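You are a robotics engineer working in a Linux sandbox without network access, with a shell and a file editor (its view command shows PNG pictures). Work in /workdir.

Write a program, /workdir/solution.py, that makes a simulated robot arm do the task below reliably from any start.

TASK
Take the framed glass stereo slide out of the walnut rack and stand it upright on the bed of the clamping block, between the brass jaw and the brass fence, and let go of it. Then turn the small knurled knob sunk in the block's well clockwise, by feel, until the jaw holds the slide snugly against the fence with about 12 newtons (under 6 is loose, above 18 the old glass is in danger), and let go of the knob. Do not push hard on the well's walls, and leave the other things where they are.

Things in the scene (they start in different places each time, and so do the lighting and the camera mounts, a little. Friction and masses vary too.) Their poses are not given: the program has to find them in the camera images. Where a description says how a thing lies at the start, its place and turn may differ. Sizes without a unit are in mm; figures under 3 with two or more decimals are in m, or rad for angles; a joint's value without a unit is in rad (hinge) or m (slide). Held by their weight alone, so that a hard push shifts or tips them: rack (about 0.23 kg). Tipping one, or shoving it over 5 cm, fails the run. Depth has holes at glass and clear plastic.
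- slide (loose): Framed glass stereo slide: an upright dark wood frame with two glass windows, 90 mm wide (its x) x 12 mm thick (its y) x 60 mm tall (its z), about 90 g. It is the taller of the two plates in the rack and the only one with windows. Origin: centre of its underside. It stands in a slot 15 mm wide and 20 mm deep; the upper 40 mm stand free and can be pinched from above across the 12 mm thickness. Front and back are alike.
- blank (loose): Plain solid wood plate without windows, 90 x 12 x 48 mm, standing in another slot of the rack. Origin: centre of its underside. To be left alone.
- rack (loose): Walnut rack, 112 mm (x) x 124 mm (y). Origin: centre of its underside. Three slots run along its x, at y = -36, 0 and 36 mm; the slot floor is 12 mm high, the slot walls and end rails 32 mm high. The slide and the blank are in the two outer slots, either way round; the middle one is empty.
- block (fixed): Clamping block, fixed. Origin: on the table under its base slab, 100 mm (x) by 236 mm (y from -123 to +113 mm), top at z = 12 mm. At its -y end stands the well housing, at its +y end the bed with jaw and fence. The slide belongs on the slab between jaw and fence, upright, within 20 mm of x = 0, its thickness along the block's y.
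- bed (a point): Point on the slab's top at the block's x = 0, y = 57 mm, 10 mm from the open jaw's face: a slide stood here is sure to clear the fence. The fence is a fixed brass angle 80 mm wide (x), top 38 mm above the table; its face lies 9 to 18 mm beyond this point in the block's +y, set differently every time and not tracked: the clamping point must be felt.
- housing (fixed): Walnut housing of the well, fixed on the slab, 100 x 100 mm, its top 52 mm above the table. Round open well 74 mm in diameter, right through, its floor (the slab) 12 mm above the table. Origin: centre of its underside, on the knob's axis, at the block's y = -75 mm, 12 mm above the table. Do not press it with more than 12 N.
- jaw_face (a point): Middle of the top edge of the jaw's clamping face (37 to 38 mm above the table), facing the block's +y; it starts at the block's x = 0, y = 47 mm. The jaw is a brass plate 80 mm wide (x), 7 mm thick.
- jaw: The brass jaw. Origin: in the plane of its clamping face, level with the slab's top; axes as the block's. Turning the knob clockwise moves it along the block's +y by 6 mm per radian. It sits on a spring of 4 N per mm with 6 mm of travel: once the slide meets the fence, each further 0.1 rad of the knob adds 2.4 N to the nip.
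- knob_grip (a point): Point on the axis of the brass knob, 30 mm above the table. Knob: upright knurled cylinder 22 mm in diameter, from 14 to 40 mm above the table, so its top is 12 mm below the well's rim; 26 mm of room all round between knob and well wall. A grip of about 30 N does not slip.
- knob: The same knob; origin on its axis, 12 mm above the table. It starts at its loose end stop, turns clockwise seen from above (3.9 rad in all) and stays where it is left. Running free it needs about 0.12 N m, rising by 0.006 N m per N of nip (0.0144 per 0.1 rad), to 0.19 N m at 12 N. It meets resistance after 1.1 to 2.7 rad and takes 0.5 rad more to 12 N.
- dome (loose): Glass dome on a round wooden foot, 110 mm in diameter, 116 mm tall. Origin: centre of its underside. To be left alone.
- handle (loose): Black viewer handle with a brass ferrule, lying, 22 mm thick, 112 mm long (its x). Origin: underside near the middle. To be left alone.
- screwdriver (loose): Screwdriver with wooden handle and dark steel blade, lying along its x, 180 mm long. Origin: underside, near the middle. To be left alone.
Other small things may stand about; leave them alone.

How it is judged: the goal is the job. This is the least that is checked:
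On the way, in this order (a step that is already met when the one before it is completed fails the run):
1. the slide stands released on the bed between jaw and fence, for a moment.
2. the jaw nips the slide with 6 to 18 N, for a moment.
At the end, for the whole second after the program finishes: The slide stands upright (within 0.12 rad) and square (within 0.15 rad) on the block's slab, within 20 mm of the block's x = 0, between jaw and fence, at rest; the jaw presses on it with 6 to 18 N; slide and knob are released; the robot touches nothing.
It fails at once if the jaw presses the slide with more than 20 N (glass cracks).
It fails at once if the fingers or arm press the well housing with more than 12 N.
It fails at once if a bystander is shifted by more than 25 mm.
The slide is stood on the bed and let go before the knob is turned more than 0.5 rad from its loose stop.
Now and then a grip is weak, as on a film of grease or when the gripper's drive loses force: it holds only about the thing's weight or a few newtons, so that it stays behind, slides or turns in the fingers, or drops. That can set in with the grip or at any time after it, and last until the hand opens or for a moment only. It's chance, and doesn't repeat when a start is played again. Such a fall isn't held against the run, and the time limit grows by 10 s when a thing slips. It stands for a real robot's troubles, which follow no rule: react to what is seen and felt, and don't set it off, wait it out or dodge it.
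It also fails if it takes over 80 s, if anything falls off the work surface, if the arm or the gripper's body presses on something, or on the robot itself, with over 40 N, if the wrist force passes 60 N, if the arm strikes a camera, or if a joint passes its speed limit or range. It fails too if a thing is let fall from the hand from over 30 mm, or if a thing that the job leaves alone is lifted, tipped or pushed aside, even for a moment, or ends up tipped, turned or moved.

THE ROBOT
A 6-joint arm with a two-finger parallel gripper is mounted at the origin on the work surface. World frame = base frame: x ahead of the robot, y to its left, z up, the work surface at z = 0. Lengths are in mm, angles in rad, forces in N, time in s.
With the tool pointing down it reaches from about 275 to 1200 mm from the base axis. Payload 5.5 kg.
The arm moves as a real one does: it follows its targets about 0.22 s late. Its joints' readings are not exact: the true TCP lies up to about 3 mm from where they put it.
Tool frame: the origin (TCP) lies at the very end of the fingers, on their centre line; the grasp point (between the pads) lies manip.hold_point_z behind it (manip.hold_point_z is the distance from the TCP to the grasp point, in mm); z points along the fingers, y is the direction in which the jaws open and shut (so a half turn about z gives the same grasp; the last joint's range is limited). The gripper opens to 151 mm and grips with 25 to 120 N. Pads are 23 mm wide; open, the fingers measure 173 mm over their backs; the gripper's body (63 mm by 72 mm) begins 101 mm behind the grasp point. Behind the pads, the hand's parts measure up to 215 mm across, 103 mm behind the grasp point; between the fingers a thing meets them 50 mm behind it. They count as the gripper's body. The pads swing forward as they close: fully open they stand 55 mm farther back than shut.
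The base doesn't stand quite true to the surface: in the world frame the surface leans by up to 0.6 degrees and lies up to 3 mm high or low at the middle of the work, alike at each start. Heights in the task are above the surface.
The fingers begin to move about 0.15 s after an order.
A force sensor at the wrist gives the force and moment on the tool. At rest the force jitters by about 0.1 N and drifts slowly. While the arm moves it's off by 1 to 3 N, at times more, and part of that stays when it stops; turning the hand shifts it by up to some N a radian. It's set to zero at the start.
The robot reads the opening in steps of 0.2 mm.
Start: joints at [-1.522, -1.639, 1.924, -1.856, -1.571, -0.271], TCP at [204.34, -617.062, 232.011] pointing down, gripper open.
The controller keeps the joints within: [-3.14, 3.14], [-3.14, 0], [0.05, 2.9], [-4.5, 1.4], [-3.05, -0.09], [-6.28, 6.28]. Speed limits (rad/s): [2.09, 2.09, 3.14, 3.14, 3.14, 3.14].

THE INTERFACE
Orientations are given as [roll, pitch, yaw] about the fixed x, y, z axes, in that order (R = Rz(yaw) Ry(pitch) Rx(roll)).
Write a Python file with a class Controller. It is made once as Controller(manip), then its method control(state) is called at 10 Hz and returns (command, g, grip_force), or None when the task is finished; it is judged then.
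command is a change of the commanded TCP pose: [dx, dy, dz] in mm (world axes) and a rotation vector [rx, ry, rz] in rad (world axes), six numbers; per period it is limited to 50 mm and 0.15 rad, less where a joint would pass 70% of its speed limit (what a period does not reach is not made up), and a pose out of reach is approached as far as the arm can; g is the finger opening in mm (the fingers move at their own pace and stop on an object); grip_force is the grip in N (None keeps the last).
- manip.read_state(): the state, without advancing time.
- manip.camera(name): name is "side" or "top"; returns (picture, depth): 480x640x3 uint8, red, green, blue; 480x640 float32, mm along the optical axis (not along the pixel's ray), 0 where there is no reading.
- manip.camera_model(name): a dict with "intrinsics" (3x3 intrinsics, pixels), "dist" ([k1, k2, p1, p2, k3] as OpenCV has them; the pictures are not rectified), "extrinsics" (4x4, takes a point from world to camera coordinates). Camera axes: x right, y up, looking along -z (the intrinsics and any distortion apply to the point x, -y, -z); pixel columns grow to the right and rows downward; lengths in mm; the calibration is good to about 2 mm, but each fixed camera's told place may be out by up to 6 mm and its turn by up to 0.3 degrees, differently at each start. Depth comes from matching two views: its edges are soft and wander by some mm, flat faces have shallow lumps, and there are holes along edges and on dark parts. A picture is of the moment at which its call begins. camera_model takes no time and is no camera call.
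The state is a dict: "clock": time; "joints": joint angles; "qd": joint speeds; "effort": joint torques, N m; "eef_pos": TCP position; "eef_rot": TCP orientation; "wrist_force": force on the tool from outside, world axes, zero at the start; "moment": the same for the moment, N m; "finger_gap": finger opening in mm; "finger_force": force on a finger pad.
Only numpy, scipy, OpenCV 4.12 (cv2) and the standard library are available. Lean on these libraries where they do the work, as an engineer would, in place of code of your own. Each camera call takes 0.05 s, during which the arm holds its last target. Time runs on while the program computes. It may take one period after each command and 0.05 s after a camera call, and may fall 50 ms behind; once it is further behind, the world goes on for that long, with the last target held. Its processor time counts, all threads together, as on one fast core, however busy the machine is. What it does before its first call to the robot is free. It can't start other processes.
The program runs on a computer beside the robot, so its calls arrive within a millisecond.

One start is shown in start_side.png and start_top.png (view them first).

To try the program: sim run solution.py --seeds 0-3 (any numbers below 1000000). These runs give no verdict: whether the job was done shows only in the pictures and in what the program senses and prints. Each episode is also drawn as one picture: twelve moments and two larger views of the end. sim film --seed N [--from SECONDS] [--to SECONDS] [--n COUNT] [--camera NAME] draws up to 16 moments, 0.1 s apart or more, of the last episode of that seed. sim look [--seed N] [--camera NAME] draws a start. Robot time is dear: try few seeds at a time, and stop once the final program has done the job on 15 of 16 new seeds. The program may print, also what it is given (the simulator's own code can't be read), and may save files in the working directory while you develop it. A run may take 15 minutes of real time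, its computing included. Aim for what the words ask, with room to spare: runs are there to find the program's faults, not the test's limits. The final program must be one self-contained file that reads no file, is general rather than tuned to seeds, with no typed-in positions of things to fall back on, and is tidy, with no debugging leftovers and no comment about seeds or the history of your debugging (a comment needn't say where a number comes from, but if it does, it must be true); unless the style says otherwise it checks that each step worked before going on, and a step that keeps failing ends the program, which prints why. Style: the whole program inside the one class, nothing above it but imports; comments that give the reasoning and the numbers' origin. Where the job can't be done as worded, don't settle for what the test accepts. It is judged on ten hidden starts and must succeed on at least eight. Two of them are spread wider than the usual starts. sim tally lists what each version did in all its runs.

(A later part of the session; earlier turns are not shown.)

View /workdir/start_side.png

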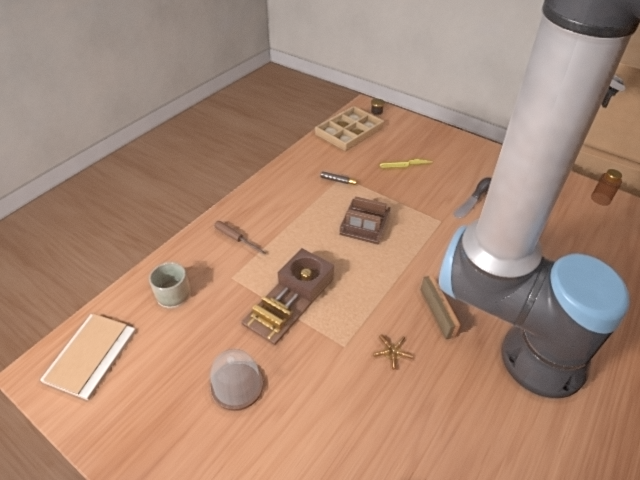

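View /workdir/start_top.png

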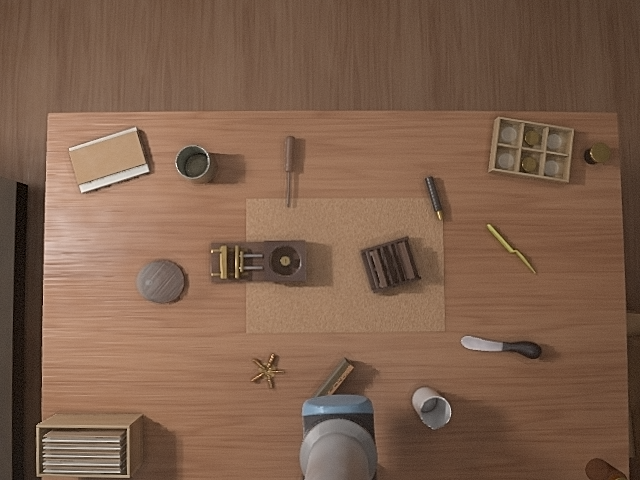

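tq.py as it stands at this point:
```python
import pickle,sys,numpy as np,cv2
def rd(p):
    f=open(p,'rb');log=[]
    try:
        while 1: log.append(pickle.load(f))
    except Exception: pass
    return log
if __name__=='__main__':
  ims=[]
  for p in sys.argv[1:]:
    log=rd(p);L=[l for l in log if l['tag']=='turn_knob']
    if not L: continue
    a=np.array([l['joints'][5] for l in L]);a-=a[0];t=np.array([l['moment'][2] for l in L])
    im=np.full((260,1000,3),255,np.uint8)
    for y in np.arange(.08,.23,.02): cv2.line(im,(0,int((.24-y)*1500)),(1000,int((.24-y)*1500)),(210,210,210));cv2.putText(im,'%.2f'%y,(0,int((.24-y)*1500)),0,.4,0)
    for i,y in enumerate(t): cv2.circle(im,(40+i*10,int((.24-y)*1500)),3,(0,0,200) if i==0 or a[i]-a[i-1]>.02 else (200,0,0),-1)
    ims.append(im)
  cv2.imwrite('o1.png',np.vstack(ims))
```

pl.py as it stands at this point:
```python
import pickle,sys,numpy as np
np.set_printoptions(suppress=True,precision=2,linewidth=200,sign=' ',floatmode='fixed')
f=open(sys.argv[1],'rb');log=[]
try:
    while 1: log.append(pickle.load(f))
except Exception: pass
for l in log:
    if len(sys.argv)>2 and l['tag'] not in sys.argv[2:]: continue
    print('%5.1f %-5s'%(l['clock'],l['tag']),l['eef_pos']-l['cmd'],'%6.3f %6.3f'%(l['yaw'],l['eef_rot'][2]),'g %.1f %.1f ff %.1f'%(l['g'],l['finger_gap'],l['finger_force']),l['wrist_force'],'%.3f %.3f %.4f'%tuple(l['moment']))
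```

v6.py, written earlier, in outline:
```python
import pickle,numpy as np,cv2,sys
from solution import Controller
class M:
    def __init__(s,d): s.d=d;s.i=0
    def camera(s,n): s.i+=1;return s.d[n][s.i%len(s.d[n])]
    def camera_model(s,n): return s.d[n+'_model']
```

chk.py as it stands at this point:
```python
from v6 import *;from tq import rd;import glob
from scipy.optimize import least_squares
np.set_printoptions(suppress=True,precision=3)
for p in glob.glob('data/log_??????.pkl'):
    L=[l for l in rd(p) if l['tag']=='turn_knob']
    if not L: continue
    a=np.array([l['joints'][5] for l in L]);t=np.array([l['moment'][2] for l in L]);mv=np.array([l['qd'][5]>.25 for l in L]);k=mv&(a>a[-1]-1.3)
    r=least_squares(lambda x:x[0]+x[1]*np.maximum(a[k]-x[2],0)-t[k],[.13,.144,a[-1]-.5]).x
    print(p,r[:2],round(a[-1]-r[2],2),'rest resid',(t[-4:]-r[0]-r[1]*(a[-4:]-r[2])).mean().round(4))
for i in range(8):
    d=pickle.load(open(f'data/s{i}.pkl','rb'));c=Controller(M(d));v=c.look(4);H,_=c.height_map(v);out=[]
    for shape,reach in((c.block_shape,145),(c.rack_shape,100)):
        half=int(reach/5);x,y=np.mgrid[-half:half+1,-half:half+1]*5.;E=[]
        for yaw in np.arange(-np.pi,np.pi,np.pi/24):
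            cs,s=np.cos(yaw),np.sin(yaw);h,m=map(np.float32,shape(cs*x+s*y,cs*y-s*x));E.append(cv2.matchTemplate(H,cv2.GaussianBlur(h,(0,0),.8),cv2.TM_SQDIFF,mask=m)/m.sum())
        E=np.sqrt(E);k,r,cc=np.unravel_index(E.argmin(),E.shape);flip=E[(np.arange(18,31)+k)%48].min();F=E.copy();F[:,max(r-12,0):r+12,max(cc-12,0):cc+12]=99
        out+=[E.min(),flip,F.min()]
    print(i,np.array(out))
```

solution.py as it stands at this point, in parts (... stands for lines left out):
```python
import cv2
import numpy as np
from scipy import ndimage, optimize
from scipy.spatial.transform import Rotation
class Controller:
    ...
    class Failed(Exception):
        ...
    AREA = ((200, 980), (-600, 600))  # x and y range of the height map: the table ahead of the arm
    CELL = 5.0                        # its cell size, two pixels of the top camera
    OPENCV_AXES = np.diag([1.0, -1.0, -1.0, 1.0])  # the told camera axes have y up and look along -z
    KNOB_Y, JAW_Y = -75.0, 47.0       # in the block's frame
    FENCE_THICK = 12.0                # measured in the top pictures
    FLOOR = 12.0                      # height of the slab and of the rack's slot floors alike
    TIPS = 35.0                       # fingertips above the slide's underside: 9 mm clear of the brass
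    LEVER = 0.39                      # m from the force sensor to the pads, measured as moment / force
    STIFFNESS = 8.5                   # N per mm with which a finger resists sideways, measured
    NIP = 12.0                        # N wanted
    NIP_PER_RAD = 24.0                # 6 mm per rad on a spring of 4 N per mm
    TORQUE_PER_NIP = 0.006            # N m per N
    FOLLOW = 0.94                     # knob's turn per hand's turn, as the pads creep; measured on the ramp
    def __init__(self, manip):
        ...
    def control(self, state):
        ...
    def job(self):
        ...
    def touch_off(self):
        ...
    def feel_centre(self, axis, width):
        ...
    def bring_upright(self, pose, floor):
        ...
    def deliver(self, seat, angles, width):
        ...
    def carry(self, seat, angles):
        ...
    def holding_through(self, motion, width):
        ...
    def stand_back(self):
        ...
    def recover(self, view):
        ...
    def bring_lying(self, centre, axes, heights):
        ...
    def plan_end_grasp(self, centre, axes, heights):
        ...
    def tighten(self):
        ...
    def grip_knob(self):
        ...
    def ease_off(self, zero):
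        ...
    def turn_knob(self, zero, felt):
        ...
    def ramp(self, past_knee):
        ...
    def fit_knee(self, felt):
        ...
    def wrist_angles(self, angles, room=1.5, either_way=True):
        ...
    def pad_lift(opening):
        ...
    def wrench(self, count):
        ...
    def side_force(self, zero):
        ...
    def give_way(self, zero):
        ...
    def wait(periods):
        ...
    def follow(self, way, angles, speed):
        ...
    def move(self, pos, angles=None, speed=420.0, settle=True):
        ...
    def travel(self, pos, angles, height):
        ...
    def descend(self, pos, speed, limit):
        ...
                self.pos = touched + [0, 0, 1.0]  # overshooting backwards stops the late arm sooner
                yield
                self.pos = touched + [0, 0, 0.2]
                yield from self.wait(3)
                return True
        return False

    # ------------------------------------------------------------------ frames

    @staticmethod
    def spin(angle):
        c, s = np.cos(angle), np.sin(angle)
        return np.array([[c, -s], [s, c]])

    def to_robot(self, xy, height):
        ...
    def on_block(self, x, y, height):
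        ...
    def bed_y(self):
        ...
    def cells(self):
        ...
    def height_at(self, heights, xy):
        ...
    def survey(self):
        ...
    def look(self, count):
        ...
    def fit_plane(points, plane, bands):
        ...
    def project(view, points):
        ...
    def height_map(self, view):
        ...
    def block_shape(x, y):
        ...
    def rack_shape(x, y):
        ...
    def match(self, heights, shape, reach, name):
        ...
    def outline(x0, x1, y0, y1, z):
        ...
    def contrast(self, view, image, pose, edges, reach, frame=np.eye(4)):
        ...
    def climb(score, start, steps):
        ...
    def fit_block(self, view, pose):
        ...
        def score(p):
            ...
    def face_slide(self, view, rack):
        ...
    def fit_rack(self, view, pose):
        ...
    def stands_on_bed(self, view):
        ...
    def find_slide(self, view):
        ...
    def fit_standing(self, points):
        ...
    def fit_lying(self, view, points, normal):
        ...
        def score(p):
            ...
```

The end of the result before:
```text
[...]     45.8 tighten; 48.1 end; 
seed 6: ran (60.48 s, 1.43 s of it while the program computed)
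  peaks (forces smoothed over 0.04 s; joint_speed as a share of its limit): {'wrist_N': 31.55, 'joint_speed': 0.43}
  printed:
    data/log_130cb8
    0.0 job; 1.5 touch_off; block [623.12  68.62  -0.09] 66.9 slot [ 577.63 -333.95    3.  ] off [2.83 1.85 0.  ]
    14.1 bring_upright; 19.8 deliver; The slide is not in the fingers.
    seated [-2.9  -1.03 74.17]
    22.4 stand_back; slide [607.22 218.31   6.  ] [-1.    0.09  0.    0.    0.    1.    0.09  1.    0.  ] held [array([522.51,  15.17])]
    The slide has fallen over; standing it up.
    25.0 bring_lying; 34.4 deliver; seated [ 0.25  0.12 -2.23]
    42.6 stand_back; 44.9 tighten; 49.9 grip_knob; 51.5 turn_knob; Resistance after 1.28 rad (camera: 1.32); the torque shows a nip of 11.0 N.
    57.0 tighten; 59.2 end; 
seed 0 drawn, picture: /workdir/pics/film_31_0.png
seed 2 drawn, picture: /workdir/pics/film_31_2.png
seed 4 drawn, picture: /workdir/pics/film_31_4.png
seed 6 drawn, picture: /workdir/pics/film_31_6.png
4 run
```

```bash
cd /workdir; awk 'length>120{print FILENAME": "FNR}' solution.py; grep -n "print(" solution.py; python3 -m pyflakes solution.py 2>&1 | head; sed -n 1,260p solution.py
```

```bash
cd /workdir; sim run solution.py --seeds 100-103
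```

```text
solution.py: 684
solution.py: 724
63:            print("Giving up:", why)
177:                print("The slide is not in the fingers.")
196:            print("The slide has fallen over; standing it up.")
198:        print("The slide is still upright; pinching it again.")
288:            print("The knob is not snug yet (%s); taking a new grip." % outcome)
348:        print("Resistance after %.2f rad (camera: %.2f); the torque shows a nip of %.1f N." % (knee, seen, nip))
import cv2
import numpy as np
from scipy import ndimage, optimize
from scipy.spatial.transform import Rotation


class Controller:
    """Stands the stereo slide in the clamping block and tightens the jaw by feel.

    The top camera places things well relative to one another, but its told pose and the arm's own
    readings can together be over 10 mm out, and the bed may leave only 3.5 mm beside the slide. So
    the fingers first feel where the fixed block really is, and that offset corrects all that is seen.

    The job is a generator that yields once per control period; its steps set the wanted hand pose and
    opening, and control() turns those into commands. Lengths are in mm, heights are above the table,
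    and a thing's "pose" is (x, y, yaw). Sizes are the task's unless a comment says otherwise.
    """

    class Failed(Exception):
        """A step that cannot be made to work; the text says why."""

    AREA = ((200, 980), (-600, 600))  # x and y range of the height map: the table ahead of the arm
    CELL = 5.0                        # its cell size, two pixels of the top camera
    OPENCV_AXES = np.diag([1.0, -1.0, -1.0, 1.0])  # the told camera axes have y up and look along -z

    KNOB_Y, JAW_Y = -75.0, 47.0       # in the block's frame
    FENCE_THICK = 12.0                # measured in the top pictures
    FLOOR = 12.0                      # height of the slab and of the rack's slot floors alike
    TIPS = 35.0                       # fingertips above the slide's underside: 9 mm clear of the brass

    LEVER = 0.39                      # m from the force sensor to the pads, measured as moment / force
    STIFFNESS = 8.5                   # N per mm with which a finger resists sideways, measured

    NIP = 12.0                        # N wanted
    NIP_PER_RAD = 24.0                # 6 mm per rad on a spring of 4 N per mm
    TORQUE_PER_NIP = 0.006            # N m per N
    FOLLOW = 0.94                     # knob's turn per hand's turn, as the pads creep; measured on the ramp

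    def __init__(self, manip):
        cv2.setNumThreads(1)          # all threads' time is charged, so more of them gain nothing
        self.manip = manip
        self.state, self.wrenches = None, []
        # The wanted hand pose. Its angles are roll, pitch and yaw, with roll counted from pointing down.
        self.pos, self.angles, self.sent = None, None, None
        self.opening, self.grip = 150.0, 30.0
        self.offset = np.zeros(3)     # from where the camera sees a thing to where the arm finds it
        self.block = self.fence = self.slot = self.middle = self.lean = None
        self.scenery = self.obstacles = None
        self.trail = []               # where the slide was in the last 0.6 s of being held
        self.script = self.job()

    def control(self, state):
        self.state = state
        self.wrenches = self.wrenches[-9:] + [np.r_[state["wrist_force"], state["moment"]]]
        if self.sent is None:
            self.pos, self.angles = np.array(state["eef_pos"], float), np.array([0, 0, state["eef_rot"][2]])
            self.sent = (self.pos.copy(), Rotation.from_euler("xyz", state["eef_rot"]))
        try:
            next(self.script)
        except StopIteration:
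            return None
        except self.Failed as why:
            print("Giving up:", why)
            return None
        turn = Rotation.from_euler("xyz", self.angles + [np.pi, 0, 0])
        command = np.r_[self.pos - self.sent[0], (turn * self.sent[1].inv()).as_rotvec()]
        self.sent = (self.pos.copy(), turn)
        return command, self.opening, self.grip

    # ------------------------------------------------------------------ the job

    def job(self):
        self.survey()
        yield
        yield from self.touch_off()
        # The slide counts as placed only if the hand set it down and the camera then sees it standing
        # there. Otherwise the next try starts from wherever it is found.
        set_down = yield from self.bring_upright(self.slot, self.FLOOR)
        for tries_left in (3, 2, 1, 0):
            yield from self.stand_back()
            view = self.look(3)
            if set_down and self.stands_on_bed(view):
                break
            if not tries_left:
                raise self.Failed("the slide is not on the bed after four tries")
            set_down = yield from self.recover(view)
        yield from self.tighten()

    def touch_off(self):
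        """Measures the camera's offset on the brass parts, which unlike the housing may be pressed."""
        across, along = self.spin(self.block[2]).T
        yaw = (self.block[2] + np.pi / 2) % np.pi - np.pi / 2
        front, back = self.JAW_Y - 7, self.fence + self.FENCE_THICK
        # First over the fence's two ends, then over the backs of jaw and fence, at x = 40 to clear the
        # jaw's rods and carrier. The tips' heights are about midway between the slab and the brass's top.
        for x, y, tips, width, axis, turn in ((0, back - 6, 24, 80.0, across, -np.pi / 2),
                                              (40, (front + back) / 2, 27, back - front, along, 0.0)):
            self.opening = width + 32  # 16 mm a side covers the worst told errors of camera and arm
            yield from self.travel(self.on_block(x, y, 50), [0, 0, yaw + turn], 50)
            if (yield from self.descend(self.on_block(x, y, tips - self.pad_lift(width)), 40, 8.0)):
                raise self.Failed("the fingers met something beside the fence")
            self.offset[:2] += axis * (yield from self.feel_centre(axis, width))
            yield from self.wait(2)

    def feel_centre(self, axis, width):
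        """Closes on a fixed thing until one finger touches; returns how far along axis its centre lies.

        The arm stands still meanwhile, which is when the force sensor is at its best."""
        start, zero = self.opening, self.wrench(3)
        while self.opening > width - 4:
            self.opening -= 1.8  # with one period's delay, at most 15 N of overshoot
            yield
            push = self.side_force(zero) @ axis
            if abs(push) > 0.6 or self.state["finger_force"] > 1.0:
                self.opening = start
                return np.sign(push) * max(self.state["finger_gap"] - width, 0) / 2 + push / self.STIFFNESS
        raise self.Failed("the fingers closed on nothing where the camera saw the block")

    # ------------------------------------------------------------------ moving the slide

    def bring_upright(self, pose, floor):
        """Pinches the standing slide, whose underside is at height floor, and takes it to the bed.

        This and the other steps that move the slide return whether the hand set it down there."""
        self.opening, self.grip = 44.0, 40.0
        grasp = self.to_robot(pose[:2], floor + self.TIPS)
        yield from self.travel(grasp + [0, 0, 36], self.wrist_angles([0, 0, pose[2]]), max(floor + 80, 92))
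        if (yield from self.descend(grasp, 45, 4.0)):
            return False
        # The last millimetres are closed slowly, the hand giving way, so as not to shove the rack.
        zero = self.wrench(2)
        for self.opening in (34, 26, 20, 16, 13, 11, 0, 0, 0):
            yield
            self.give_way(zero)
        # 28 mm frees it from the 20 mm slot or from between the 26 mm jaws.
        if not (yield from self.holding_through(self.move(self.pos + [0, 0, 28], speed=70, settle=False), 12)):
            return False
        seat = self.on_block(0, self.bed_y(), self.FLOOR + self.TIPS)
        return (yield from self.deliver(seat, self.wrist_angles([0, 0, self.block[2]]), 12))

    def deliver(self, seat, angles, width):
        """Carries the slide, held across its size width, until the hand is at seat, and lets go."""
        if not (yield from self.holding_through(self.carry(seat, angles), width)):
            return False
        # It may have slid down in the fingers, so the slab is felt for all the way down between the
        # jaws. At 10 mm/s the touch stays near 12 N (measured).
        held = yield from self.holding_through(self.descend(seat - [0, 0, 10], 10, 2.0), width)
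        for self.opening in width + np.array([-1, 1, 4, 10, 20, 20, 20]):
            yield
        return held

    def carry(self, seat, angles):
        """Ends 34 mm above seat, the slide 8 mm above the brass.

        The way bows out beside rack and block, on the emptier side, so that a slide which slips out
        lands on open table rather than on the blank or in the well."""
        start, across = self.pos[:2], self.spin(self.block[2])[:, 0]
        bow = min(0.4 * np.linalg.norm(seat[:2] - start), 150)
        u = np.linspace(0, 1, 30)[:, None]
        ways = [start + u * u * (3 - 2 * u) * (seat[:2] - start) + 3 * u * (1 - u) * side * bow * across
                for side in (-1, 1)]
        # A map grown by 65 mm covers the slide's half width, the fingers and the camera's error.
        grown = ndimage.maximum_filter(self.obstacles, size=2 * int(65 / self.CELL) + 1)
        way = min(ways, key=lambda w: self.height_at(grown, w).sum())
        # 35 mm over the tallest thing: it may slide down 25 mm, and depth reads thin things low.
        level = max(seat[2] - self.FLOOR + self.height_at(grown, way).max() + 35, seat[2] + 55, self.pos[2])
        yield from self.move(np.r_[start, level], settle=False)
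        yield from self.follow(np.c_[way, np.full(len(way), level)], angles, 420.0)
        yield from self.wait(2)
        yield from self.move(seat + [0, 0, 34])

    def holding_through(self, motion, width):
        """Runs a motion while the fingers hold the slide; returns False as soon as they have lost it."""
        for _ in motion:
            # The pads yield about 3 mm under the grip (measured).
            if abs(self.state["finger_gap"] - (width - 2)) > 5:
                print("The slide is not in the fingers.")
                return False
            self.trail = self.trail[-6:] + [self.state["eef_pos"][:2] - self.offset[:2]]
            yield
        return True

    def stand_back(self):
        """Lifts the hand and draws it in towards the base, out of the top camera's way."""
        if self.opening < 32:
            self.opening = 32.0
            yield from self.wait(4)
        yield from self.move(np.r_[self.pos[:2], max(self.pos[2] + 10, 110)], settle=False)
        home = np.r_[340 * self.pos[:2] / np.linalg.norm(self.pos[:2]), 260]
        yield from self.move(home, [0, 0, self.angles[2]])

    def recover(self, view):
        centre, axes = self.find_slide(view)
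        yaw = np.arctan2(axes[1, 0], axes[0, 0])
        if axes[2, 2] < 0.8:
            print("The slide has fallen over; standing it up.")
            return (yield from self.bring_lying(centre, axes, self.height_map(view)[0]))
        print("The slide is still upright; pinching it again.")
        # One that leans in its slot or between the jaws is taken where its foot is, which rights it.
        bed = np.r_[self.block[:2] + self.spin(self.block[2]) @ [0, self.bed_y()], self.block[2]]
        for place in (self.slot, bed):
            x, y = self.spin(-place[2]) @ (centre[:2] - place[:2])
            if abs(x) < 35 and abs(y) < 16 and centre[2] < 57:
                foot = np.r_[place[:2] + self.spin(place[2]) @ [x, 0], place[2]]
                return (yield from self.bring_upright(foot, self.FLOOR))
        return (yield from self.bring_upright(np.r_[centre[:2], yaw], max(centre[2] - 30, 0)))

    def bring_lying(self, centre, axes, heights):
        """Takes the fallen slide by its two ends with a slanted hand; slanting the other way rights it."""
        hand, tips = self.plan_end_grasp(centre, axes, heights)
        approach = hand[:, 2]
        grasp = self.to_robot(tips[:2], tips[2]) + approach * self.pad_lift(88)
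        angles = self.wrist_angles(Rotation.from_matrix(hand).as_euler("xyz") - [np.pi, 0, 0])
        self.opening, self.grip = 112.0, 60.0
        # The pads swing this much lower as they close, so what lies under them is felt for while they
        # are open, and the hand then rises until they will just clear it.
        swing = -approach[2] * (self.pad_lift(112) - self.pad_lift(88))
        yield from self.travel(grasp + [0, 0, 22], angles, 150)
        yield from self.descend(grasp + [0, 0, 3], 30, 4.0)
        if (yield from self.descend(grasp - [0, 0, swing + 11], 8, 2.5)):
            grasp = self.pos + [0, 0, swing + 1.0]
        yield from self.move(grasp)
        for self.opening in (104, 98, 94, 91, 88, 70, 70, 70, 70):
            yield
        # On the bed the hand leans over the housing, where it is known to have room.
        across, along = np.c_[self.spin(self.block[2]).T, [0, 0]]
        upright = np.c_[across, along, [0, 0, 1]]
        if (upright @ axes.T @ approach) @ along < 0:
            upright = upright * [-1, -1, 1]
        righting = upright @ axes.T
        seat = (self.on_block(0, self.bed_y(), self.FLOOR + 30)
                + righting @ (tips + approach * self.pad_lift(88) - centre))
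        if not (yield from self.holding_through(self.move(self.pos + [0, 0, 30], speed=70, settle=False), 90)):
            return False
        goal = Rotation.from_matrix(righting) * Rotation.from_euler("xyz", self.angles + [np.pi, 0, 0])
        angles = self.wrist_angles(goal.as_euler("xyz") - [np.pi, 0, 0], either_way=False)
        return (yield from self.deliver(seat, angles, 90))

    def plan_end_grasp(self, centre, axes, heights):
        """Returns the hand's axes and the fingertips' place, trying several slants from the slide's vertical.

        The slide's axes are turned in place if it can only be taken the other way up."""
        # Points on the underside of the open hand (side, distance behind the tips, half its thickness).
        fingers = [(side * y, back, 11.5) for side in (-1, 1)
                   for y, back in ((60, 12), (66, 12), (62, 35), (80, 55), (95, 80), (105, 105))]
        body = [(y, back, 36) for y in (-36, 0, 36) for back in (105, 140, 180)]
        side, back, half = np.transpose(fingers + body)[..., None]
        for _ in range(2):
            into = axes[:, 1] * -np.sign(axes[2, 1])
            for slant in (np.pi / 4, 1.0, 0.55):
                approach = -np.cos(slant) * axes[:, 2] + np.sin(slant) * into
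                over = -np.sin(slant) * axes[:, 2] - np.cos(slant) * into
                # The pads' lower corners go to 1 mm short of the slide's lower face, at its middle.
                tips = centre + 5 * into + 11.5 * over
                points = tips + side * axes[:, 0] - back * approach - half * over
                below = self.height_at(heights, points[:, :2] + self.offset[:2])
                clear = np.all((below < 8) | (points[:, 2] > below - 2))
                # The wrist, some 400 mm behind the tips, must stay outside the arm's inner reach.
                if clear and approach[2] < -0.62 and np.linalg.norm((tips - 400 * approach)[:2]) > 300:
                    return np.c_[over, np.cross(approach, over), approach], tips
```

```text
seed 100: ran (51.84 s, 1.19 s of it while the program computed)
  peaks (forces smoothed over 0.04 s; joint_speed as a share of its limit): {'wrist_N': 14.91, 'joint_speed': 0.45}
  printed:
    The slide is not in the fingers.
    The slide is still upright; pinching it again.
    Resistance after 1.39 rad (camera: 1.38); the torque shows a nip of 12.2 N.
seed 101: ran (44.27 s, 1.17 s of it while the program computed)
  peaks (forces smoothed over 0.04 s; joint_speed as a share of its limit): {'wrist_N': 29.05, 'joint_speed': 0.48}
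  printed:
    Resistance after 1.37 rad (camera: 1.45); the torque shows a nip of 12.1 N.
seed 102: ran (44.79 s, 1.19 s of it while the program computed)
  peaks (forces smoothed over 0.04 s; joint_speed as a share of its limit): {'wrist_N': 18.64, 'joint_speed': 0.5}
  printed:
    Resistance after 1.44 rad (camera: 1.45); the torque shows a nip of 11.8 N.
seed 103: ran (45.68 s, 1.18 s of it while the program computed)
  peaks (forces smoothed over 0.04 s; joint_speed as a share of its limit): {'wrist_N': 19.49, 'joint_speed': 0.58}
  printed:
    Resistance after 1.71 rad (camera: 1.72); the torque shows a nip of 11.5 N.
seed 100 drawn, picture: /workdir/pics/film_35_100.png
seed 101 drawn, picture: /workdir/pics/film_35_101.png
seed 102 drawn, picture: /workdir/pics/film_35_102.png
seed 103 drawn, picture: /workdir/pics/film_35_103.png
4 run
```

```bash
cd /workdir; python3 - <<'E'
from tq import rd
import glob,numpy as np
for p in glob.glob('data/log_??????.pkl'):
    L=rd(p);d={}
    for l in L: d[l['tag']]=max(d.get(l['tag'],0),np.linalg.norm(l['wrist_force']))
    print(p[9:15],{k:round(float(v)) for k,v in d.items() if v>5})
E
sed -n '684p;724p' solution.py; python3 pl.py data/log_063d82.pkl deliver | tail -14 | cut -c1-130
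```

View /workdir/pics/film_35_100.png

```text
86b0ef {'touch_off': 26, 'deliver': 25, 'bring_lying': 15, 'grip_knob': 12}
9f5726 {'touch_off': 7, 'deliver': 15, 'grip_knob': 12}
365c29 {'touch_off': 20, 'bring_upright': 5, 'deliver': 25, 'grip_knob': 14}
130cb8 {'touch_off': 12, 'deliver': 34, 'bring_lying': 15, 'grip_knob': 11}
2766db {'touch_off': 27, 'deliver': 14, 'grip_knob': 12}
885d15 {'touch_off': 20, 'bring_upright': 5, 'deliver': 28, 'grip_knob': 12}
5d6c6f {'touch_off': 19, 'deliver': 20, 'grip_knob': 13}
063d82 {'touch_off': 20, 'bring_upright': 5, 'deliver': 28, 'grip_knob': 12}
a49d24 {'touch_off': 12, 'deliver': 19, 'grip_knob': 11}
efe80b {'touch_off': 19, 'deliver': 14, 'bring_lying': 10, 'grip_knob': 15}
f89908 {'touch_off': 8, 'deliver': 23, 'bring_lying': 18, 'grip_knob': 10}
46184a {'touch_off': 8, 'deliver': 14, 'grip_knob': 10}
d444e7 {'touch_off': 7, 'deliver': 28, 'grip_knob': 12}
840c47 {'touch_off': 8, 'deliver': 23, 'bring_lying': 18, 'grip_knob': 12}
        return all(end.sum() > 15 and 52 < np.percentile(z[end], 80) < 77 and np.median(aside[end]) < 11 for end in ends)
        frame[:3, :3], frame[:3, 3] = Rotation.align_vectors([-plane[0], -plane[1], 1], [0, 0, 1])[0].as_matrix(), middle
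 35.3 deliver [-0.10 -0.01  3.06] -0.343 -0.343 g 0.0 9.6 ff 39.9 [-0.73 -0.13 -0.89] 0.010 0.056 0.0124
 35.4 deliver [-0.10 -0.02  3.06] -0.343 -0.343 g 0.0 9.6 ff 39.9 [-0.69 -0.26 -1.11] 0.003 0.043 0.0062
 35.5 deliver [-0.10 -0.01  3.07] -0.343 -0.343 g 0.0 9.6 ff 39.9 [-0.61 -0.22 -0.95] -0.010 0.026 -0.0026
 35.6 deliver [ 0.00  0.00 -1.00] -0.343 -0.343 g 0.0 9.6 ff 43.0 [-6.94 -0.14 19.75] -0.039 2.543 -0.0064
 35.7 deliver [ 0.66  0.13 -0.26] -0.343 -0.343 g 0.0 9.6 ff 44.0 [-8.99  0.04 26.82] -0.044 3.357 0.0107
 35.8 deliver [ 0.54  0.06 -0.08] -0.343 -0.343 g 0.0 9.6 ff 40.7 [ 0.35 -0.26  4.73] -0.003 -0.265 0.0218
 35.9 deliver [ 0.35  0.01  0.02] -0.343 -0.343 g 0.0 9.6 ff 40.3 [ 0.02 -0.12  2.11] 0.037 -0.212 -0.0075
 36.0 deliver [ 0.19 -0.00  0.05] -0.343 -0.343 g 11.0 9.6 ff 40.2 [-0.10 -0.17  1.22] 0.034 -0.150 -0.0137
 36.1 deliver [ 0.15 -0.00  0.07] -0.343 -0.343 g 13.0 9.6 ff 40.2 [-0.18 -0.12  0.94] 0.026 -0.115 0.0034
 36.2 deliver [-0.00 -0.02 -0.02] -0.343 -0.343 g 16.0 11.1 ff 16.2 [-0.78 -0.19 -0.94] -0.010 0.055 0.0093
 36.3 deliver [-0.06 -0.01 -0.05] -0.343 -0.343 g 22.0 12.9 ff 0.0 [-0.53 -0.00  0.13] 0.014 0.025 0.0098
 36.4 deliver [ 0.00 -0.01 -0.00] -0.343 -0.343 g 32.0 15.9 ff 0.0 [-0.71  0.06  0.07] 0.005 0.067 -0.0005
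 36.5 deliver [ 0.02 -0.01  0.01] -0.343 -0.343 g 32.0 21.3 ff 0.0 [-0.58 -0.16  0.11] 0.002 0.037 0.0077
 36.6 deliver [ 0.01 -0.01  0.00] -0.343 -0.343 g 32.0 28.4 ff 0.0 [-0.73  0.01  0.22] -0.004 0.050 0.0018
```

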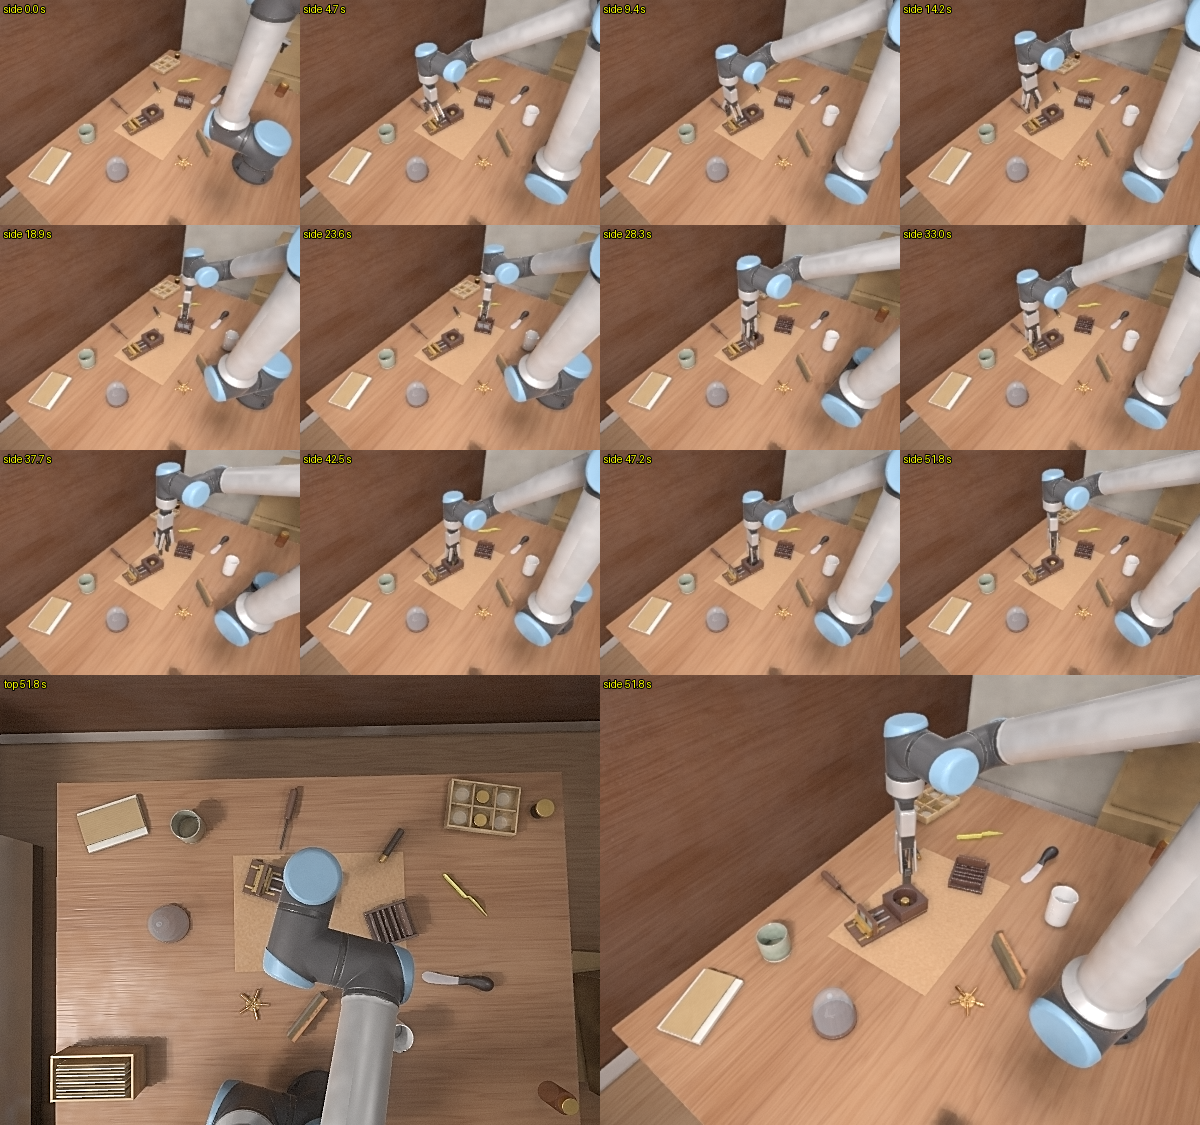

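```bash
cd /workdir; python3 - <<'E'
t=open('solution.py').read()
def sub(a,b,new):
    global t
    i=t.index(a);j=t.index(b,i);t=t[:i]+new+t[j:]
def rep(a,b):
    global t
    assert t.count(a)==1,a;t=t.replace(a,b)
rep("self.opening -= 1.8  # with one period's delay, at most 15 N of overshoot","self.opening -= 1.3  # small steps, as the fingers take one more after the touch")
sub("        # It may have slid down in the fingers, so","        for self.opening in width +","        held = yield from self.holding_through(self.lower(seat), width)\n")
rep("    def carry(self",'''    def lower(self, seat):
        """Feels for the slab all the way down between the jaws, since the slide may have slid in the fingers.

        At 10 mm/s the touch can reach 35 N (measured), so the stretch where it is expected goes at half that."""
        if not (yield from self.descend(seat + [0, 0, 4], 10, 2.0)):
            yield from self.descend(seat - [0, 0, 10], 5, 2.0)

    def carry(self''')
sub("        zero = self.wrench(2)\n        for _ in range(int(np.linalg.norm(pos - self.pos)","    # ------------------------------------------------------------------ frames",'''        zero = self.wrench(2)

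        def pressed():
            return max(self.state["wrist_force"][2] - zero[2], np.linalg.norm(self.side_force(zero))) > limit

        catching_up = 0
        while catching_up < 6:
            way = pos - self.pos
            catching_up += np.linalg.norm(way) < speed / 10
            self.pos = self.pos + way * min(1.0, speed / 10 / max(np.linalg.norm(way), 1e-6))
            yield
            if pressed():
                touched = np.array(self.state["eef_pos"])
                self.pos = touched + [0, 0, 1.0]  # overshooting backwards stops the late arm sooner
                yield
                # The arm being late, a real touch is still there a period on; the sensor's jitter is not.
                if pressed():
                    self.pos = touched + [0, 0, 0.2]
                    yield from self.wait(3)
                    return True
                catching_up = 0
        return False

''')
rep("""        return all(end.sum() > 15 and 52 < np.percentile(z[end], 80) < 77 and np.median(aside[end]) < 11 for end in ends)""","""        return all(end.sum() > 15 and 52 < np.percentile(z[end], 80) < 77 and np.median(aside[end]) < 11
                   for end in ends)""")
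rep("""        frame[:3, :3], frame[:3, 3] = Rotation.align_vectors([-plane[0], -plane[1], 1], [0, 0, 1])[0].as_matrix(), middle""","""        frame[:3, :3] = Rotation.align_vectors([-plane[0], -plane[1], 1], [0, 0, 1])[0].as_matrix()
        frame[:3, 3] = middle""")
open('solution.py','w').write(t)
E
echo '{"132":["deliver",1.3,0.3,12.2]}' > cfg.json; cat solution.py wrap.txt > dev.py; sim run dev.py --seeds 0,3
```

```text
seed 0: ran (50.37 s, 1.07 s of it while the program computed)
  peaks (forces smoothed over 0.04 s; joint_speed as a share of its limit): {'wrist_N': 23.86, 'joint_speed': 0.47}
  printed:
    data/log_274c45
    0.0 job; 1.4 touch_off; block [546.7  172.85  -0.34] 74.0 slot [ 516.22 -277.19    2.82] off [-4.64 -0.59  0.  ]
    15.2 bring_upright; 20.9 deliver; seated [0.19 0.01 0.02]
    30.2 stand_back; 32.5 tighten; 36.7 grip_knob; 38.3 turn_knob; Resistance after 2.43 rad (camera: 2.50); the torque shows a nip of 11.3 N.
    46.9 tighten; 49.1 end; 
seed 3: ran (60.91 s, 1.16 s of it while the program computed)
  peaks (forces smoothed over 0.04 s; joint_speed as a share of its limit): {'wrist_N': 17.32, 'joint_speed': 0.51}
  printed:
    data/log_bc24f8
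    0.0 job; 1.2 touch_off; block [501.82 132.4    0.05] 67.0 slot [ 589.09 -211.4    -2.51] off [-0.72  4.75  0.  ]
    15.0 bring_upright; 20.6 deliver; The slide is not in the fingers.
    seated [ 99.09 -64.09  73.06]
    22.5 stand_back; slide [683.11  81.62   6.  ] [-0.98 -0.18  0.    0.    0.    1.   -0.18  0.98  0.  ] held [array([ 656.78, -131.78])]
    The slide has fallen over; standing it up.
    24.9 bring_lying; 34.3 deliver; seated [0.02 0.03 0.33]
    43.3 stand_back; 45.4 tighten; 50.3 grip_knob; 51.9 turn_knob; Resistance after 1.25 rad (camera: 1.33); the torque shows a nip of 11.1 N.
    57.3 tighten; 59.6 end; 
seed 0 drawn, picture: /workdir/pics/film_37_0.png
seed 3 drawn, picture: /workdir/pics/film_37_3.png
2 run
```

```bash
cd /workdir; python3 - <<'E'
from tq import rd
import numpy as np
for n in('274c45','bc24f8'):
    d={}
    for l in rd(f'data/log_{n}.pkl'): d[l['tag']]=max(d.get(l['tag'],0),np.linalg.norm(l['wrist_force']))
    print({k:round(float(v)) for k,v in d.items() if v>5})
E
md5sum solution.py; sim run solution.py --seeds 200-203; sim run solution.py --seeds 204-207
```

```text
{'touch_off': 13, 'bring_upright': 5, 'deliver': 13, 'grip_knob': 13}
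{'touch_off': 28, 'deliver': 13, 'bring_lying': 16, 'grip_knob': 12}
549d56fa4ccb9d7748cf73a73881428a  solution.py
seed 200: ran (47.98 s, 1.38 s of it while the program computed)
  peaks (forces smoothed over 0.04 s; joint_speed as a share of its limit): {'wrist_N': 12.22, 'joint_speed': 0.44}
  printed:
    Resistance after 1.64 rad (camera: 1.65); the torque shows a nip of 12.7 N.
seed 201: ran (51.33 s, 0.92 s of it while the program computed)
  peaks (forces smoothed over 0.04 s; joint_speed as a share of its limit): {'wrist_N': 12.03, 'joint_speed': 0.42}
  printed:
    Resistance after 2.49 rad (camera: 2.60); the torque shows a nip of 11.0 N.
seed 202: ran (47.63 s, 1.43 s of it while the program computed)
  peaks (forces smoothed over 0.04 s; joint_speed as a share of its limit): {'wrist_N': 14.06, 'joint_speed': 0.55}
  printed:
    Resistance after 2.40 rad (camera: 2.42); the torque shows a nip of 11.8 N.
seed 203: ran (49.87 s, 1.17 s of it while the program computed)
  peaks (forces smoothed over 0.04 s; joint_speed as a share of its limit): {'wrist_N': 10.52, 'joint_speed': 0.45}
  printed:
    Resistance after 2.39 rad (camera: 2.43); the torque shows a nip of 11.5 N.
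seed 200 drawn, picture: /workdir/pics/film_41_200.png
seed 201 drawn, picture: /workdir/pics/film_41_201.png
seed 202 drawn, picture: /workdir/pics/film_41_202.png
seed 203 drawn, picture: /workdir/pics/film_41_203.png
4 run
seed 204: stopped at 8.85 s: the force at the wrist passed 60 N (8.85 s, 0.98 s of it while the program computed)
  peaks (forces smoothed over 0.04 s; joint_speed as a share of its limit): {'wrist_N': 63.19, 'joint_speed': 0.51}
seed 205: ran (49.63 s, 0.92 s of it while the program computed)
  peaks (forces smoothed over 0.04 s; joint_speed as a share of its limit): {'wrist_N': 12.2, 'joint_speed': 0.44}
  printed:
    Resistance after 2.50 rad (camera: 2.50); the torque shows a nip of 11.6 N.
seed 206: ran (50.9 s, 1.0 s of it while the program computed)
  peaks (forces smoothed over 0.04 s; joint_speed as a share of its limit): {'wrist_N': 11.11, 'joint_speed': 0.45}
  printed:
    Resistance after 2.39 rad (camera: 2.50); the torque shows a nip of 11.2 N.
seed 207: ran (48.67 s, 0.87 s of it while the program computed)
  peaks (forces smoothed over 0.04 s; joint_speed as a share of its limit): {'wrist_N': 14.32, 'joint_speed': 0.51}
  printed:
    Resistance after 2.53 rad (camera: 2.66); the torque shows a nip of 12.1 N.
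seed 204 drawn, picture: /workdir/pics/film_45_204.png
seed 205 drawn, picture: /workdir/pics/film_45_205.png
seed 206 drawn, picture: /workdir/pics/film_45_206.png
seed 207 drawn, picture: /workdir/pics/film_45_207.png
4 run
```

```bash
cd /workdir; echo '{}' > cfg.json; sim run dev.py --seeds 204-204; f=$(ls -t data/log_*.pkl | head -1); python3 pl.py $f | tail -32 | cut -c1-140; echo; python3 pl.py data/log_bc24f8.pkl touch_off | awk '{print}' | sed -n '66,84p' | cut -c1-140; python3 - <<E
from v6 import *
c,v=load('${f%.pkl}_0.snap')
d=pickle.load(open('${f%.pkl}_0.snap','rb'));H,_=c.height_map(v);b=c.match(H,c.block_shape,145,'b');print(b,c.fit_block(v,b),v['plane'],v['plane']@[550,0,1])
E
sim film --seed 204 --from 5 --to 9 --n 8
```

```text
seed 204: stopped at 8.74 s: the force at the wrist passed 60 N (8.74 s, 0.88 s of it while the program computed)
  peaks (forces smoothed over 0.04 s; joint_speed as a share of its limit): {'wrist_N': 63.21, 'joint_speed': 0.51}
  printed:
    data/log_0f07ee
    0.0 job; 1.2 touch_off; 
seed 204 drawn, picture: /workdir/pics/film_46_204.png
1 run
  5.6 touch_off [  0.04   0.01  12.54] -1.764 -1.764 g 112.0 111.9 ff 0.0 [ 0.01  0.32  0.42] -0.010 0.039 -0.0100
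  5.7 touch_off [  0.03   0.01  12.57] -1.764 -1.764 g 112.0 111.9 ff 0.0 [-0.25 -0.28  0.29] -0.019 0.033 0.0020
  5.8 touch_off [  0.04   0.01  12.60] -1.764 -1.764 g 112.0 111.9 ff 0.0 [ 0.21  0.19  0.01] 0.009 0.033 0.0074
  5.9 touch_off [ 0.04  0.02  9.43] -1.764 -1.764 g 112.0 111.9 ff 0.0 [ 0.52  0.11  0.18] 0.011 0.023 0.0130
  6.0 touch_off [ 0.01  0.01  5.53] -1.764 -1.764 g 112.0 111.9 ff 0.0 [-0.21  0.15 -0.04] 0.008 0.027 -0.0060
  6.1 touch_off [-0.06 -0.03  2.68] -1.764 -1.764 g 112.0 111.9 ff 0.0 [-0.20 -0.50 -0.45] 0.012 0.025 -0.0017
  6.2 touch_off [-0.06 -0.02  1.17] -1.764 -1.764 g 112.0 111.9 ff 0.0 [ 0.20  0.01 -0.22] 0.000 0.029 -0.0029
  6.3 touch_off [-0.03 -0.01  0.50] -1.764 -1.764 g 112.0 111.9 ff 0.0 [ 0.14 -0.06  0.07] -0.001 0.007 -0.0009
  6.4 touch_off [-0.02  0.01  0.21] -1.764 -1.764 g 112.0 111.9 ff 0.0 [-0.05  0.13  0.18] 0.005 0.004 -0.0064
  6.5 touch_off [-0.01 -0.00  0.08] -1.764 -1.764 g 110.7 111.9 ff 0.0 [ 0.02 -0.08 -0.05] 0.000 0.008 -0.0034
  6.6 touch_off [ 0.00 -0.00  0.04] -1.764 -1.764 g 109.4 111.9 ff 0.0 [ 0.07 -0.01  0.12] -0.005 0.015 0.0088
  6.7 touch_off [ 0.00  0.00  0.02] -1.764 -1.764 g 108.1 110.8 ff 0.0 [ 0.11 -0.02  0.09] -0.012 0.027 0.0016
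  6.8 touch_off [-0.00 -0.01  0.00] -1.764 -1.764 g 106.8 109.4 ff 0.0 [ 0.07 -0.02  0.02] 0.007 0.008 -0.0058
  6.9 touch_off [-0.01  0.00 -0.00] -1.764 -1.764 g 105.5 108.1 ff 0.0 [ 0.04 -0.04  0.03] -0.012 0.026 -0.0165
  7.0 touch_off [ 0.00  0.00  0.00] -1.764 -1.764 g 104.2 106.8 ff 0.0 [-0.02 -0.03 -0.01] -0.011 0.028 -0.0037
  7.1 touch_off [-0.00 -0.00  0.00] -1.764 -1.764 g 102.9 105.6 ff 0.0 [ 0.08  0.00  0.01] 0.000 0.037 0.0002
  7.2 touch_off [ 0.00 -0.00  0.00] -1.764 -1.764 g 101.6 104.3 ff 0.0 [-0.05  0.08  0.08] -0.011 0.033 0.0091
  7.3 touch_off [ 0.01  0.00  0.00] -1.764 -1.764 g 100.3 102.9 ff 0.0 [ 0.17 -0.03  0.00] 0.001 0.031 0.0022
  7.4 touch_off [ 0.01  0.00  0.00] -1.764 -1.764 g 99.0 101.6 ff 0.0 [ 0.04 -0.06  0.00] -0.007 0.018 0.0094
  7.5 touch_off [ 0.01  0.00  0.01] -1.764 -1.764 g 97.7 100.4 ff 0.0 [ 0.11 -0.07 -0.03] -0.012 0.025 0.0086
  7.6 touch_off [ 0.00  0.01  0.00] -1.764 -1.764 g 96.4 99.1 ff 0.0 [-0.05 -0.09  0.01] 0.005 0.025 0.0024
  7.7 touch_off [-0.01 -0.00 -0.01] -1.764 -1.764 g 95.1 97.7 ff 0.0 [ 0.08 -0.04 -0.03] 0.007 0.027 -0.0047
  7.8 touch_off [-0.01 -0.00 -0.01] -1.764 -1.764 g 93.8 96.4 ff 0.0 [ 0.10 -0.10  0.04] -0.021 0.023 -0.0099
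  7.9 touch_off [ 0.00 -0.00 -0.00] -1.764 -1.764 g 92.5 95.2 ff 0.0 [ 0.01 -0.12 -0.05] 0.003 0.021 -0.0037
  8.0 touch_off [-0.01 -0.00 -0.00] -1.764 -1.764 g 91.2 93.9 ff 0.0 [ 0.11  0.02 -0.00] -0.015 0.012 0.0120
  8.1 touch_off [-0.34  0.09 -0.08] -1.764 -1.764 g 112.0 92.5 ff 2.3 [-4.53  0.79  4.10] 0.397 1.938 0.0098
  8.2 touch_off [-0.79  0.21 -0.17] -1.764 -1.764 g 112.0 91.4 ff 5.0 [-9.79  1.14  9.59] 0.671 4.221 0.0462
  8.3 touch_off [-0.33  0.08 -4.04] -1.764 -1.764 g 76.4 97.7 ff 0.0 [ 0.41 -0.15  0.67] -0.020 -0.025 -0.0029
  8.4 touch_off [ -0.04   0.01 -11.77] -1.764 -1.764 g 76.4 111.6 ff 0.0 [ 0.16 -0.07 -0.02] 0.000 0.015 0.0053
  8.5 touch_off [ -0.10  -0.04 -22.15] -1.764 -1.764 g 76.4 105.6 ff 0.0 [-0.16 -0.35 -0.82] -0.008 0.004 0.0048
  8.6 touch_off [ -0.60   0.03 -26.00] -1.764 -1.764 g 76.4 90.0 ff 14.0 [-27.48   4.71  11.21] 1.883 11.236 0.1706
  8.7 touch_off [ -5.76   0.80 -25.06] -1.764 -1.763 g 76.4 77.4 ff 42.6 [-12.55  19.74 -57.18] 7.612 4.773 -0.1217

  7.7 touch_off [-0.01 -0.00  0.00] -1.518 -1.518 g 91.2 93.9 ff 0.0 [ 0.02 -0.03  0.00] 0.001 0.032 0.0018
  7.8 touch_off [ 0.00 -0.00  0.00] -1.518 -1.518 g 89.9 92.5 ff 0.0 [-0.02  0.02 -0.12] -0.009 0.019 0.0011
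  7.9 touch_off [-0.01 -0.01  0.00] -1.518 -1.518 g 88.6 91.2 ff 0.0 [ 0.03 -0.04  0.00] 0.018 0.011 -0.0137
  8.0 touch_off [-0.01  0.01  0.01] -1.518 -1.518 g 87.3 89.9 ff 0.0 [-0.04 -0.07 -0.04] -0.001 0.017 -0.0057
  8.1 touch_off [-0.02 -0.01 -0.01] -1.518 -1.518 g 86.0 88.7 ff 0.0 [-0.05 -0.04 -0.01] 0.002 0.011 0.0113
  8.2 touch_off [-0.01  0.00 -0.00] -1.518 -1.518 g 84.7 87.4 ff 0.0 [-0.02  0.03 -0.05] 0.007 0.024 -0.0030
  8.3 touch_off [-0.01  0.00 -0.00] -1.518 -1.518 g 83.4 86.0 ff 0.0 [ 0.05 -0.03 -0.10] 0.018 0.028 -0.0079
  8.4 touch_off [-0.02 -0.00 -0.01] -1.518 -1.518 g 82.1 84.7 ff 0.0 [-0.02 -0.02 -0.01] 0.005 0.018 0.0118
  8.5 touch_off [ 0.00 -0.01  0.01] -1.518 -1.518 g 80.8 83.5 ff 0.0 [-0.00 -0.04 -0.11] 0.004 0.036 0.0103
  8.6 touch_off [-0.00 -0.00  0.01] -1.518 -1.518 g 79.5 82.2 ff 0.0 [-0.07  0.06 -0.25] -0.004 0.034 -0.0055
  8.7 touch_off [-0.01 -0.00  0.00] -1.518 -1.518 g 78.2 80.8 ff 0.0 [-0.12 -0.08 -0.06] 0.011 0.035 0.0077
  8.8 touch_off [-0.03 -0.01  0.06] -1.518 -1.518 g 112.0 79.7 ff 8.4 [-4.01 -0.54  7.35] -0.158 1.571 -0.0075
  8.9 touch_off [ 0.01 -0.01  0.26] -1.518 -1.518 g 112.0 79.1 ff 29.8 [-8.99 -1.25 15.29] -0.425 3.740 -0.0144
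  9.0 touch_off [-0.16  0.00 -3.99] -1.518 -1.518 g 71.0 85.4 ff 0.0 [-0.14  0.19 -0.08] 0.008 0.075 -0.0071
  9.1 touch_off [ -0.06  -0.00 -11.88] -1.518 -1.518 g 71.0 101.4 ff 0.0 [-0.06 -0.06 -0.32] -0.009 0.031 0.0167
  9.2 touch_off [ -0.11  -0.01 -22.35] -1.518 -1.518 g 71.0 104.6 ff 0.0 [ 0.06  0.03 -1.20] 0.003 0.025 0.0033
  9.3 touch_off [ -0.16  -0.02 -26.07] -1.518 -1.518 g 71.0 88.7 ff 0.0 [-0.28 -0.59 -1.26] 0.008 0.028 0.0068
  9.4 touch_off [ -0.93  -0.07 -23.06] -1.518 -1.518 g 71.0 73.2 ff 6.2 [-25.89  -2.06   9.30] -0.601 8.228 0.0378
  9.5 touch_off [ -0.56   0.19 -14.17] -1.494 -1.518 g 71.0 71.0 ff 0.0 [-0.05 -0.25  0.72] 0.002 0.006 -0.0015
[ 5.22500000e+02  2.32500000e+02 -2.61799388e-01] (array([ 5.18373158e+02,  2.32401578e+02, -1.92704689e-01]), np.float64(72.46835897460484)) [-0.00036585  0.00381255 -0.35079098] -0.55201110305237
picture: /workdir/pics/part_2_204.png
```

```bash
cd /workdir; python3 - <<'E'
t=open('solution.py').read()
a='''width))
            yield from self.wait(2)
'''
assert t.count(a)==1
t=t.replace(a,'''width))
            yield from self.wait(2)
            # The fingers are quicker than the arm, so they must be above the brass before they narrow again.
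            yield from self.move(np.r_[self.pos[:2], self.on_block(x, y, 50)[2]])
''')
open('solution.py','w').write(t)
E
cat solution.py wrap.txt > dev.py; sim run dev.py --seeds 204,0; python3 - <<'E'
from tq import rd
import numpy as np,glob,os
for p in sorted(glob.glob('data/log_??????.pkl'),key=os.path.getmtime)[-2:]:
    d={}
    for l in rd(p): d[l['tag']]=max(d.get(l['tag'],0),np.linalg.norm(l['wrist_force']))
    print({k:round(float(v)) for k,v in d.items() if v>4})
E
```

```text
seed 204: ran (49.73 s, 0.82 s of it while the program computed)
  peaks (forces smoothed over 0.04 s; joint_speed as a share of its limit): {'wrist_N': 14.02, 'joint_speed': 0.51}
  printed:
    data/log_60bfdc
    0.0 job; 1.1 touch_off; block [518.43 232.41  -0.19] 72.4 slot [ 534.2  -231.03   -3.09] off [-5.73  6.46  0.  ]
    15.4 bring_upright; 21.3 deliver; seated [ 0.14 -0.    1.4 ]
    30.2 stand_back; 32.4 tighten; 36.6 grip_knob; 38.2 turn_knob; Resistance after 2.19 rad (camera: 2.23); the torque shows a nip of 11.4 N.
    46.1 tighten; 48.4 end; 
seed 0: ran (50.72 s, 0.82 s of it while the program computed)
  peaks (forces smoothed over 0.04 s; joint_speed as a share of its limit): {'wrist_N': 13.17, 'joint_speed': 0.47}
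  printed:
    data/log_30adcc
    0.0 job; 1.1 touch_off; block [546.7  172.85  -0.34] 74.0 slot [ 516.22 -277.19    2.82] off [-4.64 -0.59  0.  ]
    16.1 bring_upright; 21.9 deliver; seated [0.13 0.03 3.82]
    30.4 stand_back; 32.6 tighten; 36.8 grip_knob; 38.4 turn_knob; Resistance after 2.44 rad (camera: 2.50); the torque shows a nip of 12.6 N.
    47.1 tighten; 49.4 end; 
seed 0 drawn, picture: /workdir/pics/film_48_0.png
seed 204 drawn, picture: /workdir/pics/film_48_204.png
2 run
{'touch_off': 14, 'deliver': 11, 'grip_knob': 12}
{'touch_off': 13, 'bring_upright': 5, 'deliver': 7, 'grip_knob': 12, 'turn_knob': 4}
```

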